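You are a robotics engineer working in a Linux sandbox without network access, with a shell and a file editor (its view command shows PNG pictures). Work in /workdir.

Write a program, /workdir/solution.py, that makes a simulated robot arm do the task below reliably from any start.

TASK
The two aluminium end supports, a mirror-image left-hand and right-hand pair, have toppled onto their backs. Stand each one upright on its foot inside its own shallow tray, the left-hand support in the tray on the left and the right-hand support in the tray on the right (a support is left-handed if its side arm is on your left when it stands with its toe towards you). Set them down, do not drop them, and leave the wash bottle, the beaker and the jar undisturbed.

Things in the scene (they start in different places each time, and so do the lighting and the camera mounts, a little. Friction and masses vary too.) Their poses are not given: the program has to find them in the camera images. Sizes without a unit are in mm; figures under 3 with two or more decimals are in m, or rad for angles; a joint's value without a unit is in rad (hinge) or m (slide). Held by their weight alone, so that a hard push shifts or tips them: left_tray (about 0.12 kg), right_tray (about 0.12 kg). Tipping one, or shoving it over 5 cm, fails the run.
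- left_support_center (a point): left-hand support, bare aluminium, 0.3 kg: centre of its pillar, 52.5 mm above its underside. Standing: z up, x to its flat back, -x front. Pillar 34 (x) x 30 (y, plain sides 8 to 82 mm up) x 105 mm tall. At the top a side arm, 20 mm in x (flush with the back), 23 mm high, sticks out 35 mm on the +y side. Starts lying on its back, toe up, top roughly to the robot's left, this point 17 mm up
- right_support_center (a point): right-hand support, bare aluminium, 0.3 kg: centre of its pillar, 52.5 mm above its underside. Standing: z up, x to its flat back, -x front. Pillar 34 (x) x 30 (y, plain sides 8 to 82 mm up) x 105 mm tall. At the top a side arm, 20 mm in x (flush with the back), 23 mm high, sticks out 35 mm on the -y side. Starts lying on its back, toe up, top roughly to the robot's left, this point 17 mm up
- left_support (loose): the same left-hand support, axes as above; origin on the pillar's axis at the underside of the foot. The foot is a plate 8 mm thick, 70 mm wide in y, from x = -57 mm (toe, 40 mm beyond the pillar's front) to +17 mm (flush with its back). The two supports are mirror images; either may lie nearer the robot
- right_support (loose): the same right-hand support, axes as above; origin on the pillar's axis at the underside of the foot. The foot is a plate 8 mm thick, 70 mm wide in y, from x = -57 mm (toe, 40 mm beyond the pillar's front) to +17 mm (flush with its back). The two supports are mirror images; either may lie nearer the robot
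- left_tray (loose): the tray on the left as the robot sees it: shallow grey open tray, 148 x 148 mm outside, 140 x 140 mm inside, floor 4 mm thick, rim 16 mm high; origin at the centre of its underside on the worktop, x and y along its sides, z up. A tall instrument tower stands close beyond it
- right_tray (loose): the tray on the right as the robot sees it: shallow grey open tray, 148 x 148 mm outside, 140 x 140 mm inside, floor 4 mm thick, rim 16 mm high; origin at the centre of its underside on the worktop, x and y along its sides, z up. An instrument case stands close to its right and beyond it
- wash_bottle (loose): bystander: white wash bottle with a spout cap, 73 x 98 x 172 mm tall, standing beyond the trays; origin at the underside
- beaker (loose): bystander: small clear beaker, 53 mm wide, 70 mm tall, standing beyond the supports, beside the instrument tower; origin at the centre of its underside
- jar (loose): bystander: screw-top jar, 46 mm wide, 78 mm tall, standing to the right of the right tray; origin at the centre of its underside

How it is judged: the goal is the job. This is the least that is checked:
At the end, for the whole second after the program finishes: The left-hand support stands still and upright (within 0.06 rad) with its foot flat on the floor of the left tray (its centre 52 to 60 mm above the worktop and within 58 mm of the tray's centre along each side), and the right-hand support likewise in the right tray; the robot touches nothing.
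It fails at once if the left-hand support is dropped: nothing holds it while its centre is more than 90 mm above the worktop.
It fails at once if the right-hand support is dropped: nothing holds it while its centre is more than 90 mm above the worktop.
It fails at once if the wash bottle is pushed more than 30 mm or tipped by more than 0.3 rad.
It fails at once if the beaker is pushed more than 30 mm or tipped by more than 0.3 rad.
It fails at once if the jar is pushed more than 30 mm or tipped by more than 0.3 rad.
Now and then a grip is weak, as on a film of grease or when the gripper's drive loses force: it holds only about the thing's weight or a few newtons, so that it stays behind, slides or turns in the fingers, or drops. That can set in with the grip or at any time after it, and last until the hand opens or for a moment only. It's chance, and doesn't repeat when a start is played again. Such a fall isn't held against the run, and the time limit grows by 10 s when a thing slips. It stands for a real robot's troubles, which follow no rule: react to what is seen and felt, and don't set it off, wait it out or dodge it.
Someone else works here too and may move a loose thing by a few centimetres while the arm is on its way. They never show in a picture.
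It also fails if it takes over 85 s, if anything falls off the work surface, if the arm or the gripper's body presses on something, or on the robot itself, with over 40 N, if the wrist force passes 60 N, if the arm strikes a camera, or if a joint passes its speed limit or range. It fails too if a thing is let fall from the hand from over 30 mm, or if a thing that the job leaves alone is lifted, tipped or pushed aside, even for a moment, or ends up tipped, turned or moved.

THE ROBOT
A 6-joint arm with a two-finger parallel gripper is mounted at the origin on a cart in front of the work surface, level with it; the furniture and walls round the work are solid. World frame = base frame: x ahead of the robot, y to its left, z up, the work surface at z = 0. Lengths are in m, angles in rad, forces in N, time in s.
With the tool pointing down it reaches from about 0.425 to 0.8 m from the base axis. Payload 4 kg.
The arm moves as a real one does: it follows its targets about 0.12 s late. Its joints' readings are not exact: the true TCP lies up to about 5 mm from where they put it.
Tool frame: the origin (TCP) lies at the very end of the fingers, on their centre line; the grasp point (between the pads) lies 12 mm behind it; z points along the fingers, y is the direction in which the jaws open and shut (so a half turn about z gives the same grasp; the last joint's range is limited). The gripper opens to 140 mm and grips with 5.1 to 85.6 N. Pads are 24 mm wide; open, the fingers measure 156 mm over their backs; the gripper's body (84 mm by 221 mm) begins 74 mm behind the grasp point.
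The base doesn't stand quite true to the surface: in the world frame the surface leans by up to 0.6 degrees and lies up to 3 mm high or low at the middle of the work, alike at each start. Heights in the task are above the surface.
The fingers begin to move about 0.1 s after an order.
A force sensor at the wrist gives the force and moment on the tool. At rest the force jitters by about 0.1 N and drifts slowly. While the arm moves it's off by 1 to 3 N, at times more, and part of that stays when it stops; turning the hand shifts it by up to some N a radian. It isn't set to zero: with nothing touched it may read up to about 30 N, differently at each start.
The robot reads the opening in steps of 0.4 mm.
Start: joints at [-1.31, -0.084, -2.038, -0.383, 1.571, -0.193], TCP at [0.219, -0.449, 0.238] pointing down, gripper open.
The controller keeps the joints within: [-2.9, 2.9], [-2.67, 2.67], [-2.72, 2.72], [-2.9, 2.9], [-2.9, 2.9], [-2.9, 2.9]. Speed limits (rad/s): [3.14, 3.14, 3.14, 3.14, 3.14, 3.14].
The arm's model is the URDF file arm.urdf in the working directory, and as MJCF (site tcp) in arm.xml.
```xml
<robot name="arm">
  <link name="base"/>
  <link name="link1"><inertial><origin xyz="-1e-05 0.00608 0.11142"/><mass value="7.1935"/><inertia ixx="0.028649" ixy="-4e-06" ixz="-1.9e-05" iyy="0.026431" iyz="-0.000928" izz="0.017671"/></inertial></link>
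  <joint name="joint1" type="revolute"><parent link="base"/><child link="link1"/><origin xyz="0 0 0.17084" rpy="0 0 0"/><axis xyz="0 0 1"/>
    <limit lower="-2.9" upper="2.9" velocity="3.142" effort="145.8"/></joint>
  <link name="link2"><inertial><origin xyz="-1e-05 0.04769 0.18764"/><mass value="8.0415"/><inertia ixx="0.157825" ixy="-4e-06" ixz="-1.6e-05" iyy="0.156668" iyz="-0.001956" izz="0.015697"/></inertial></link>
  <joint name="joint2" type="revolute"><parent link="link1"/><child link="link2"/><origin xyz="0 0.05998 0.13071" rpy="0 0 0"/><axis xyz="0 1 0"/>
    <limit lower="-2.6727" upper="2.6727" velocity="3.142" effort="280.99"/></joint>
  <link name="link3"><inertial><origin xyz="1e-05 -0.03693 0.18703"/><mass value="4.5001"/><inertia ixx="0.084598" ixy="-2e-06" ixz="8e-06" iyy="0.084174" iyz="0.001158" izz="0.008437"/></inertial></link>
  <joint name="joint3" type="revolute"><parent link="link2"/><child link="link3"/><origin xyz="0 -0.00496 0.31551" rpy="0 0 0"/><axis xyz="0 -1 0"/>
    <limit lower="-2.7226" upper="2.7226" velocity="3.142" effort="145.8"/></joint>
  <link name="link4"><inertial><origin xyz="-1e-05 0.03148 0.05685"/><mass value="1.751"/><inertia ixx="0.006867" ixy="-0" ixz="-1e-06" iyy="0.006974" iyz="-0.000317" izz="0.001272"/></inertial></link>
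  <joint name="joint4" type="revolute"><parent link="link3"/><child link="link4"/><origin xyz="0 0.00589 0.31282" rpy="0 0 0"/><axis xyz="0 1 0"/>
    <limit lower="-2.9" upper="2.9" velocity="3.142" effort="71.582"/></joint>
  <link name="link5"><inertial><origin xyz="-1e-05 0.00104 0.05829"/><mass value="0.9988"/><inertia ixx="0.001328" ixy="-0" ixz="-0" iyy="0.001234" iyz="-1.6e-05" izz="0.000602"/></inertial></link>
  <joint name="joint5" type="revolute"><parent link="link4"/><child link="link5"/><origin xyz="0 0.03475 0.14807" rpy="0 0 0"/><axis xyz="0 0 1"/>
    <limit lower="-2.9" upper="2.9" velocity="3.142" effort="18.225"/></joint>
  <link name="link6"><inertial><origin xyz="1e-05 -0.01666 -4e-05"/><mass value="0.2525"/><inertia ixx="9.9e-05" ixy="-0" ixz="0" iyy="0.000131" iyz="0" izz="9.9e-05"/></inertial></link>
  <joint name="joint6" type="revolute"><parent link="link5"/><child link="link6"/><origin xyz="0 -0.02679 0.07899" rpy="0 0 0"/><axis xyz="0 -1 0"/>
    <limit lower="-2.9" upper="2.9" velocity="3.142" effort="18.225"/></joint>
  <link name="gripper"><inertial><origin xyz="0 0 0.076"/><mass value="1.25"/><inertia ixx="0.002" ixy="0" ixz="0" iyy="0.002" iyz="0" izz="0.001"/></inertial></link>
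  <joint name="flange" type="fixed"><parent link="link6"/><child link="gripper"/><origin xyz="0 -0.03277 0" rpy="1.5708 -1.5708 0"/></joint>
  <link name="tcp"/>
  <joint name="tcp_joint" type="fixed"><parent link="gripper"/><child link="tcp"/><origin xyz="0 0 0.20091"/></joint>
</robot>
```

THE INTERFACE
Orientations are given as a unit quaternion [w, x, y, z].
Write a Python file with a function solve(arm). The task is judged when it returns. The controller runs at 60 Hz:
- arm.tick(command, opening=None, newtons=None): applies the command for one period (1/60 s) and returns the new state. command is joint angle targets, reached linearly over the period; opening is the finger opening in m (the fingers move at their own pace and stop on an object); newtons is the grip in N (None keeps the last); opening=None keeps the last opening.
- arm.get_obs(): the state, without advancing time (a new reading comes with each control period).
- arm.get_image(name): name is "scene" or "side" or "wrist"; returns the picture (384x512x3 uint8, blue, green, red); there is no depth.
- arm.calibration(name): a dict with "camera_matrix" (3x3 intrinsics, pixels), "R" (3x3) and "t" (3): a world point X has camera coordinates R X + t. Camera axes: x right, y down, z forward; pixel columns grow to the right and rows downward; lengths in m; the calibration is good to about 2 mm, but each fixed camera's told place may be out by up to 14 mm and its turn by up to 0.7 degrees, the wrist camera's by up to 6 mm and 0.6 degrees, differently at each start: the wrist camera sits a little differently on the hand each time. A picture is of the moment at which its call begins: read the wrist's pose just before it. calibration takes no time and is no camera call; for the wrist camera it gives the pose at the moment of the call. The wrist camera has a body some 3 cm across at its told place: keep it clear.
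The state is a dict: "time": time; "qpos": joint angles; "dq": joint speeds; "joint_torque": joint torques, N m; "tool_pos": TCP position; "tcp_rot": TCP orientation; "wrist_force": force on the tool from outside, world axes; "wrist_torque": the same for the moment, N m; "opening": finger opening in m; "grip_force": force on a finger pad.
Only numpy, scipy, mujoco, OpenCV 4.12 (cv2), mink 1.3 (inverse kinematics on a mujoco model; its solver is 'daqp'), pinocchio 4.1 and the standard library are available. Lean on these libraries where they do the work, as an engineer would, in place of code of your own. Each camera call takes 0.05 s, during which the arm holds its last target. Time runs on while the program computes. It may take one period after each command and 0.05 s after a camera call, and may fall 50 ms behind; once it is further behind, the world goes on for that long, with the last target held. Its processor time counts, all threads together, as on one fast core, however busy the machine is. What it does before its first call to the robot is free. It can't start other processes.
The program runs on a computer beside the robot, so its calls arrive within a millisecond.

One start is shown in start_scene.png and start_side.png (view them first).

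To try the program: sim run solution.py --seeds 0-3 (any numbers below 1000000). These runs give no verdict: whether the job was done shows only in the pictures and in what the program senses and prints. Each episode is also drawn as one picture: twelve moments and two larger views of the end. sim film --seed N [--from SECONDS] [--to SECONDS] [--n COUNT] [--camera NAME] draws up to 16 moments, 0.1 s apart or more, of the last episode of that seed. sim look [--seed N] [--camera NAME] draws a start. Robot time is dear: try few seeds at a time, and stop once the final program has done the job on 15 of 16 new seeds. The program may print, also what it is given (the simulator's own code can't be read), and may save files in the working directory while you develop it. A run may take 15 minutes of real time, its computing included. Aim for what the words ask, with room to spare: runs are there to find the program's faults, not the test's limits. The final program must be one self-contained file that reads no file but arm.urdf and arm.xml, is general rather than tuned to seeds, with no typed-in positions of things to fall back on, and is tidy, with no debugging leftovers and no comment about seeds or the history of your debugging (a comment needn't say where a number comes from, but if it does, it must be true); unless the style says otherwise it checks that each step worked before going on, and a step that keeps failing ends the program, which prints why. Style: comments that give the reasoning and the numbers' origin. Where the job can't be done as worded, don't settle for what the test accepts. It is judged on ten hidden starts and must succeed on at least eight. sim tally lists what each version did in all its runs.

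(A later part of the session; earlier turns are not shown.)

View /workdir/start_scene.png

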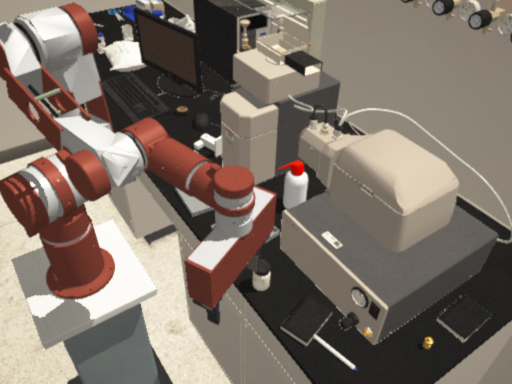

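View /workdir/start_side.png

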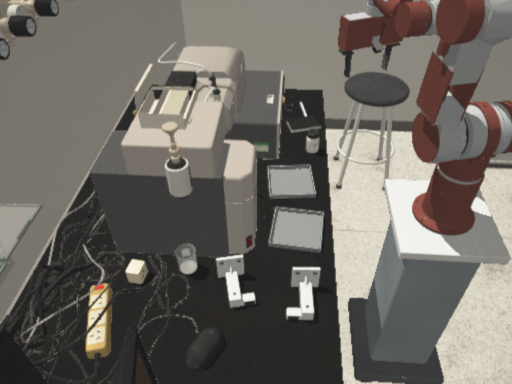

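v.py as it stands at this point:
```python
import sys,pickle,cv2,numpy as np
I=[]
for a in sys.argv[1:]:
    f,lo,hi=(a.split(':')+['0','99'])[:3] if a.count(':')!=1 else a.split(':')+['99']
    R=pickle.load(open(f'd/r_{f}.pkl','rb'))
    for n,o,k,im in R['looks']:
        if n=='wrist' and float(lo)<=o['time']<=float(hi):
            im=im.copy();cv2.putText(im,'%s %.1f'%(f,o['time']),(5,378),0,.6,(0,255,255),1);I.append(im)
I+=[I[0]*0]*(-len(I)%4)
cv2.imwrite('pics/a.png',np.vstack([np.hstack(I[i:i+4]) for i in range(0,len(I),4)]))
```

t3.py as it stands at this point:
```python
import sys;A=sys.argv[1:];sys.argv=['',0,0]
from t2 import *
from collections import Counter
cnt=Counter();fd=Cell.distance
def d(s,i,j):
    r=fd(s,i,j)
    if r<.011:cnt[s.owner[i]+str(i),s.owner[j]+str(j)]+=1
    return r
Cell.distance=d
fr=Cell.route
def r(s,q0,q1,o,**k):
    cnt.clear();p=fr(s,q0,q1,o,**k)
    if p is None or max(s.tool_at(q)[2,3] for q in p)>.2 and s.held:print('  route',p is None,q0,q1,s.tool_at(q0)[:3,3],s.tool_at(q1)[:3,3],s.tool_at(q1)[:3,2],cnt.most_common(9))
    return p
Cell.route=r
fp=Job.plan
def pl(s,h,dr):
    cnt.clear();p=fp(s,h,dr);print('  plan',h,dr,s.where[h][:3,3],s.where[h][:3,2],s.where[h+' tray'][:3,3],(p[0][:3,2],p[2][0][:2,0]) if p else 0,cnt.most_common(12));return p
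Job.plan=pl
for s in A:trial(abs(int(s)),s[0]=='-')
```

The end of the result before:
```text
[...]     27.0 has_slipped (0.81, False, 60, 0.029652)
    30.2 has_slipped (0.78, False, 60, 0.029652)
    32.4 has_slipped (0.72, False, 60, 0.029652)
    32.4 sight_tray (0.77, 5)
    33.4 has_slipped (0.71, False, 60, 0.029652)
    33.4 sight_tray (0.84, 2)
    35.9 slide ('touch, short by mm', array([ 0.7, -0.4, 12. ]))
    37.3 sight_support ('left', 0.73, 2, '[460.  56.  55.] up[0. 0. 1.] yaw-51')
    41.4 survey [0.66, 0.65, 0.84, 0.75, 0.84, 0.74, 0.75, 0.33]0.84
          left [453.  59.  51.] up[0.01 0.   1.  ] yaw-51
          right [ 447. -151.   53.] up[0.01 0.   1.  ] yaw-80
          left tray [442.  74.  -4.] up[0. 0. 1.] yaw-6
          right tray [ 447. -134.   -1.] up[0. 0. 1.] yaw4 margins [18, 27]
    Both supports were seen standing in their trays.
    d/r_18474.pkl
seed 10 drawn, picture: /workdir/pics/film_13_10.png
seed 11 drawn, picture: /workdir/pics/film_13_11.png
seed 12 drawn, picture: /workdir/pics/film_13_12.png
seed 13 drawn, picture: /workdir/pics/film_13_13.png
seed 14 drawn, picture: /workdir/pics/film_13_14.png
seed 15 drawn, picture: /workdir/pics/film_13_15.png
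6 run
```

```bash
cd /workdir; python3 v.py 54725:24:29 66122:15:16 54725:15:17 66122:66 18474:32:33; python3 - <<'E'
import pickle,numpy as np
np.set_printoptions(precision=3,suppress=True)
for f,a,b,s in(('29030',9.6,10.7,4),('29030',42.7,43.7,4),('36149',26.9,27.7,5),('54725',26,29,9)):
  print(f)
  for o in pickle.load(open(f'd/r_{f}.pkl','rb'))['ticks'][::s]:
    if a<o['time']<b:print(round(o['time'],2),o['tool_pos'][2].round(4),o['wrist_force'],o['wrist_torque'],round(o['grip_force'],1),round(o['opening'],4))
E
cat > t4.py <<'E'
import sys;sys.argv=['']
from t3 import *
a=Arm();a.q=C0.joints_for(STATIONS[-1]);j=Job(a);w=j.where
w.update({'wash bottle':pose((.647,-.08,0)),'beaker':pose((.737,.255,0)),'jar':pose((.409,-.32,0)),'left tray':pose((.432,.064,-.004),turn('z',.07)),'right tray':pose((.451,-.137,-.002),turn('z',.05)),
'left':pose((.433,.33,-.005),turn('z',.26))@ON_BACK,'right':pose((.589,.281,-.003),turn('z',.5))@ON_BACK})
print([(g[:3,2],o) for g,o,q in j.grasps('right')],cnt)
for g in [t[0] for t in list(grasp_choices())[0:12:4]]:
  j.cell.held='right',np.linalg.inv(g)
  for yaw in range(-110,-40,10):
    cnt.clear();R=turn('z',np.radians(yaw));print(yaw,j.room_at(pose(w['right tray'][:3,3]-R@FOOT_MIDDLE+(0,0,.0565),R),'right tray'),dict(cnt))
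E
python3 t4.py
```

View /workdir/pics/a.png

```text
29030
9.62 0.0144 [ 3.116 13.521  7.468] [ 1.016  0.735 -0.558] 60.0 0.0297
9.69 0.0144 [ 3.207 13.393  7.56 ] [ 0.999  0.734 -0.573] 60.0 0.0297
9.76 0.0144 [ 2.782 13.381  7.904] [ 0.984  0.756 -0.586] 60.0 0.0297
9.82 0.0145 [ 2.715 13.714  7.914] [ 0.993  0.765 -0.584] 7.6 0.03
9.89 0.0145 [ 3.62  13.926  7.235] [ 1.081  0.687 -0.492] 5.6 0.03
9.96 0.0155 [ 2.845 13.477  6.601] [ 1.129  0.794 -0.536] 5.5 0.03
10.03 0.0197 [ 2.248 13.968  5.612] [ 1.012  0.882 -0.646] 5.5 0.03
10.09 0.0259 [ 1.645 12.519  7.355] [ 0.99   0.852 -0.621] 5.5 0.03
10.16 0.032 [ 2.654 13.395  8.025] [ 0.965  0.849 -0.61 ] 5.5 0.03
10.22 0.0373 [ 2.298 12.972  8.447] [ 0.944  0.898 -0.648] 5.5 0.0297
10.29 0.0418 [ 0.796 16.008  9.788] [ 0.8    0.82  -0.646] 2.5 0.0258
10.36 0.0444 [ 4.104 13.449 10.325] [ 0.775  0.643 -0.541] 0.0 0.0064
10.43 0.0431 [ 3.671 13.961  9.074] [ 0.816  0.577 -0.475] 1.5 0.0018
10.49 0.0433 [ 3.57  13.564  9.192] [ 0.8    0.715 -0.581] 0.4 0.0004
10.56 0.0431 [ 3.532 13.802  9.897] [ 0.75   0.555 -0.485] 1.1 0.0004
10.62 0.0432 [ 3.11  13.728 10.119] [ 0.674  0.667 -0.602] 1.0 0.0014
10.69 0.0431 [ 2.567 13.344 10.36 ] [ 0.574  0.665 -0.643] 1.2 0.0109
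29030
42.71 0.0132 [ 2.657 13.756  8.129] [ 1.309  0.334 -0.496] 60.0 0.0297
42.77 0.0132 [ 3.123 13.823  7.618] [ 1.348  0.29  -0.451] 60.0 0.0297
42.84 0.0133 [ 2.867 13.892  8.509] [ 1.254  0.342 -0.516] 29.2 0.03
42.91 0.0133 [ 2.842 13.643  7.976] [ 1.257  0.272 -0.479] 27.4 0.03
42.98 0.0134 [ 3.506 14.702  5.623] [ 1.657  0.296 -0.404] 27.3 0.03
43.04 0.0156 [ 2.857 13.344  5.073] [ 1.59   0.434 -0.545] 27.3 0.03
43.11 0.021 [ 2.525 14.633  5.864] [ 1.543  0.394 -0.542] 27.3 0.03
43.17 0.0271 [ 2.687 14.246  4.939] [ 1.511  0.365 -0.493] 27.3 0.0297
43.24 0.0328 [ 2.708 14.584  5.93 ] [ 1.485  0.406 -0.501] 27.3 0.0293
43.31 0.0379 [ 2.975 14.512  6.349] [ 1.466  0.445 -0.534] 27.2 0.0279
43.38 0.0422 [ 2.595 13.884 10.627] [ 1.144  0.346 -0.471] 0.0 0.0095
43.44 0.0424 [ 3.57  13.824  8.559] [ 1.161  0.349 -0.473] 0.0 0.0025
43.51 0.0414 [ 2.65  13.96   7.665] [ 1.224  0.384 -0.499] 0.2 0.0007
43.58 0.0419 [ 3.098 14.108  9.384] [ 1.197  0.358 -0.467] 0.0 0.0004
43.64 0.0417 [ 2.612 13.815  8.201] [ 1.214  0.388 -0.512] 0.0 0.0004
36149
26.92 0.0123 [ 3.09  10.959 -2.442] [0.418 0.406 0.252] 0.0 0.0438
27.0 0.0122 [ 4.001 11.422 -3.465] [0.616 0.354 0.316] 59.9 0.0297
27.08 0.0122 [ 2.928 11.568 -2.891] [0.481 0.393 0.247] 59.9 0.0297
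27.17 0.0122 [ 3.034 11.381 -2.816] [0.478 0.376 0.256] 59.9 0.0297
27.25 0.0123 [ 3.    11.447 -2.908] [0.428 0.365 0.236] 39.2 0.03
27.33 0.0124 [ 4.084 11.713 -5.577] [0.809 0.44  0.307] 38.3 0.03
27.42 0.0156 [ 2.457 11.084 -6.092] [0.847 0.573 0.183] 38.2 0.03
27.5 0.0231 [ 3.119 11.951 -4.67 ] [0.754 0.46  0.272] 38.2 0.03
27.58 0.0304 [ 1.993 10.801 -5.593] [0.778 0.481 0.241] 38.2 0.03
27.67 0.0369 [ 2.503 11.283 -4.716] [0.716 0.503 0.221] 38.2 0.03
54725
26.1 0.0395 [ 5.754  3.853 -4.636] [1.342 0.362 0.023] 60.0 0.0297
26.25 0.0392 [ 5.972  4.051 -5.003] [ 1.373  0.403 -0.015] 60.0 0.0297
26.4 0.0417 [ 5.459  4.554 -7.017] [ 1.514  0.458 -0.039] 60.0 0.0297
26.55 0.0645 [ 3.884  4.334 -5.148] [ 1.359  0.401 -0.026] 60.0 0.0297
26.7 0.0866 [ 6.227  4.287 -3.736] [1.219 0.324 0.008] 60.0 0.0297
26.85 0.0887 [ 3.959  3.195 -5.553] [ 1.339  0.379 -0.04 ] 60.0 0.0297
27.0 0.0882 [ 4.776  3.736 -5.97 ] [ 1.378  0.366 -0.076] 60.0 0.0297
27.15 0.0883 [ 6.355  4.036 -4.725] [ 1.373  0.35  -0.095] 60.0 0.0297
27.3 0.0883 [ 7.205  3.109 -4.019] [ 1.377  0.341 -0.114] 60.0 0.0297
27.45 0.0883 [ 6.605  3.94  -4.185] [ 1.379  0.351 -0.123] 60.0 0.0297
27.6 0.0883 [ 8.411  5.171 -5.039] [ 1.37   0.351 -0.128] 60.0 0.0297
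27.75 0.0883 [ 4.899  4.966 -2.981] [ 1.384  0.36  -0.14 ] 60.0 0.0297
27.9 0.0883 [ 5.391  5.552 -5.998] [ 1.366  0.364 -0.135] 27.6 0.03
28.05 0.0883 [ 7.073  3.404 -5.436] [ 1.35   0.411 -0.14 ] 23.6 0.03
28.2 0.0883 [ 6.346  6.238 -6.414] [ 1.355  0.436 -0.128] 60.0 0.0297
28.35 0.0884 [ 5.366  5.068 -4.228] [ 1.348  0.445 -0.095] 60.0 0.0297
28.5 0.0884 [ 6.32   4.244 -5.826] [ 1.342  0.478 -0.074] 60.0 0.0297
28.65 0.0883 [ 5.569  3.688 -4.841] [ 1.326  0.517 -0.045] 60.0 0.0297
28.8 0.0883 [ 5.981  4.068 -5.429] [ 1.319  0.506 -0.042] 60.0 0.0297
[(array([ 0.94 ,  0.   , -0.342]), 0.09)] Counter({('finger a11', 'worktop24'): 19, ('finger b12', 'worktop24'): 19, ('gripper9', 'left26'): 15, ('gripper9', 'furniture15'): 8, ('gripper9', 'left25'): 4, ('gripper10', 'furniture15'): 4, ('gripper10', 'furniture16'): 4, ('link47', 'furniture15'): 4, ('link47', 'furniture16'): 4, ('link58', 'furniture15'): 4, ('link58', 'furniture16'): 4, ('link58', 'furniture17'): 4, ('gripper9', 'furniture16'): 4, ('gripper9', 'beaker42'): 4, ('finger b12', 'right30'): 2, ('finger a11', 'right30'): 2, ('finger a11', 'furniture15'): 2, ('finger a11', 'right29'): 2, ('finger b12', 'right29'): 2, ('finger b12', 'furniture15'): 2})
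-110 (np.float64(-0.014262025254806462), None) {('link58', 'furniture15'): 1, ('gripper9', 'wash bottle41'): 1}
-100 (np.float64(-0.007604344188743006), array([-0.15 ,  0.588, -2.333, -1.326,  0.786, -1.536])) {('gripper9', 'furniture15'): 1}
-90 (np.float64(-0.009071574612780929), array([-0.154,  0.754, -2.384, -1.72 ,  0.797, -1.787])) {('gripper9', 'furniture15'): 1}
-80 (np.float64(0.017334774540895402), array([-0.171,  0.939, -2.387, -2.082,  0.843, -2.041])) {}
-70 (np.float64(0.012199707530756103), array([-0.202,  1.1  , -2.363, -2.374,  0.924, -2.286])) {}
-60 (np.float64(0.007236546417571439), array([-0.249,  1.222, -2.335, -2.595,  1.04 , -2.514])) {}
-50 (-inf, array([-0.314,  1.309, -2.316, -2.758,  1.186, -2.725])) {}
-110 (np.float64(-0.02323444088328352), None) {('link58', 'furniture15'): 1, ('gripper9', 'wash bottle41'): 1}
-100 (np.float64(-0.030445451548230286), array([-0.092,  0.647, -2.296, -1.254,  0.616, -1.427])) {('gripper9', 'furniture15'): 1}
-90 (np.float64(-0.017000020293670336), array([-0.092,  0.881, -2.339, -1.779,  0.617, -1.73 ])) {('gripper9', 'furniture15'): 1}
-80 (np.float64(0.017334774806436717), array([-0.106,  1.126, -2.294, -2.226,  0.665, -2.037])) {}
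-70 (np.float64(0.0107515927115538), array([-0.138,  1.307, -2.219, -2.545,  0.761, -2.317])) {}
-60 (np.float64(-0.01848378662998918), None) {('link35', 'base14'): 1, ('link46', 'base14'): 1}
-50 (-inf, None) {}
-110 (np.float64(-0.014100971730409285), None) {('gripper9', 'wash bottle41'): 1}
-100 (np.float64(0.00497513612438746), array([-0.221,  0.517, -2.362, -1.342,  0.961, -1.628])) {}
-90 (np.float64(0.010697658951190611), array([-0.228,  0.628, -2.414, -1.628,  0.978, -1.847])) {}
-80 (np.float64(0.01739616751886588), array([-0.245,  0.756, -2.441, -1.904,  1.019, -2.069])) {}
-70 (np.float64(0.011558014921571508), array([-0.273,  0.88 , -2.449, -2.145,  1.086, -2.29 ])) {}
-60 (np.float64(0.007850084516906511), array([-0.312,  0.985, -2.448, -2.342,  1.176, -2.504])) {}
-50 (np.float64(-0.0012079395893317864), array([-0.363,  1.066, -2.447, -2.491,  1.287, -2.712])) {('link35', 'link10'): 1}
```

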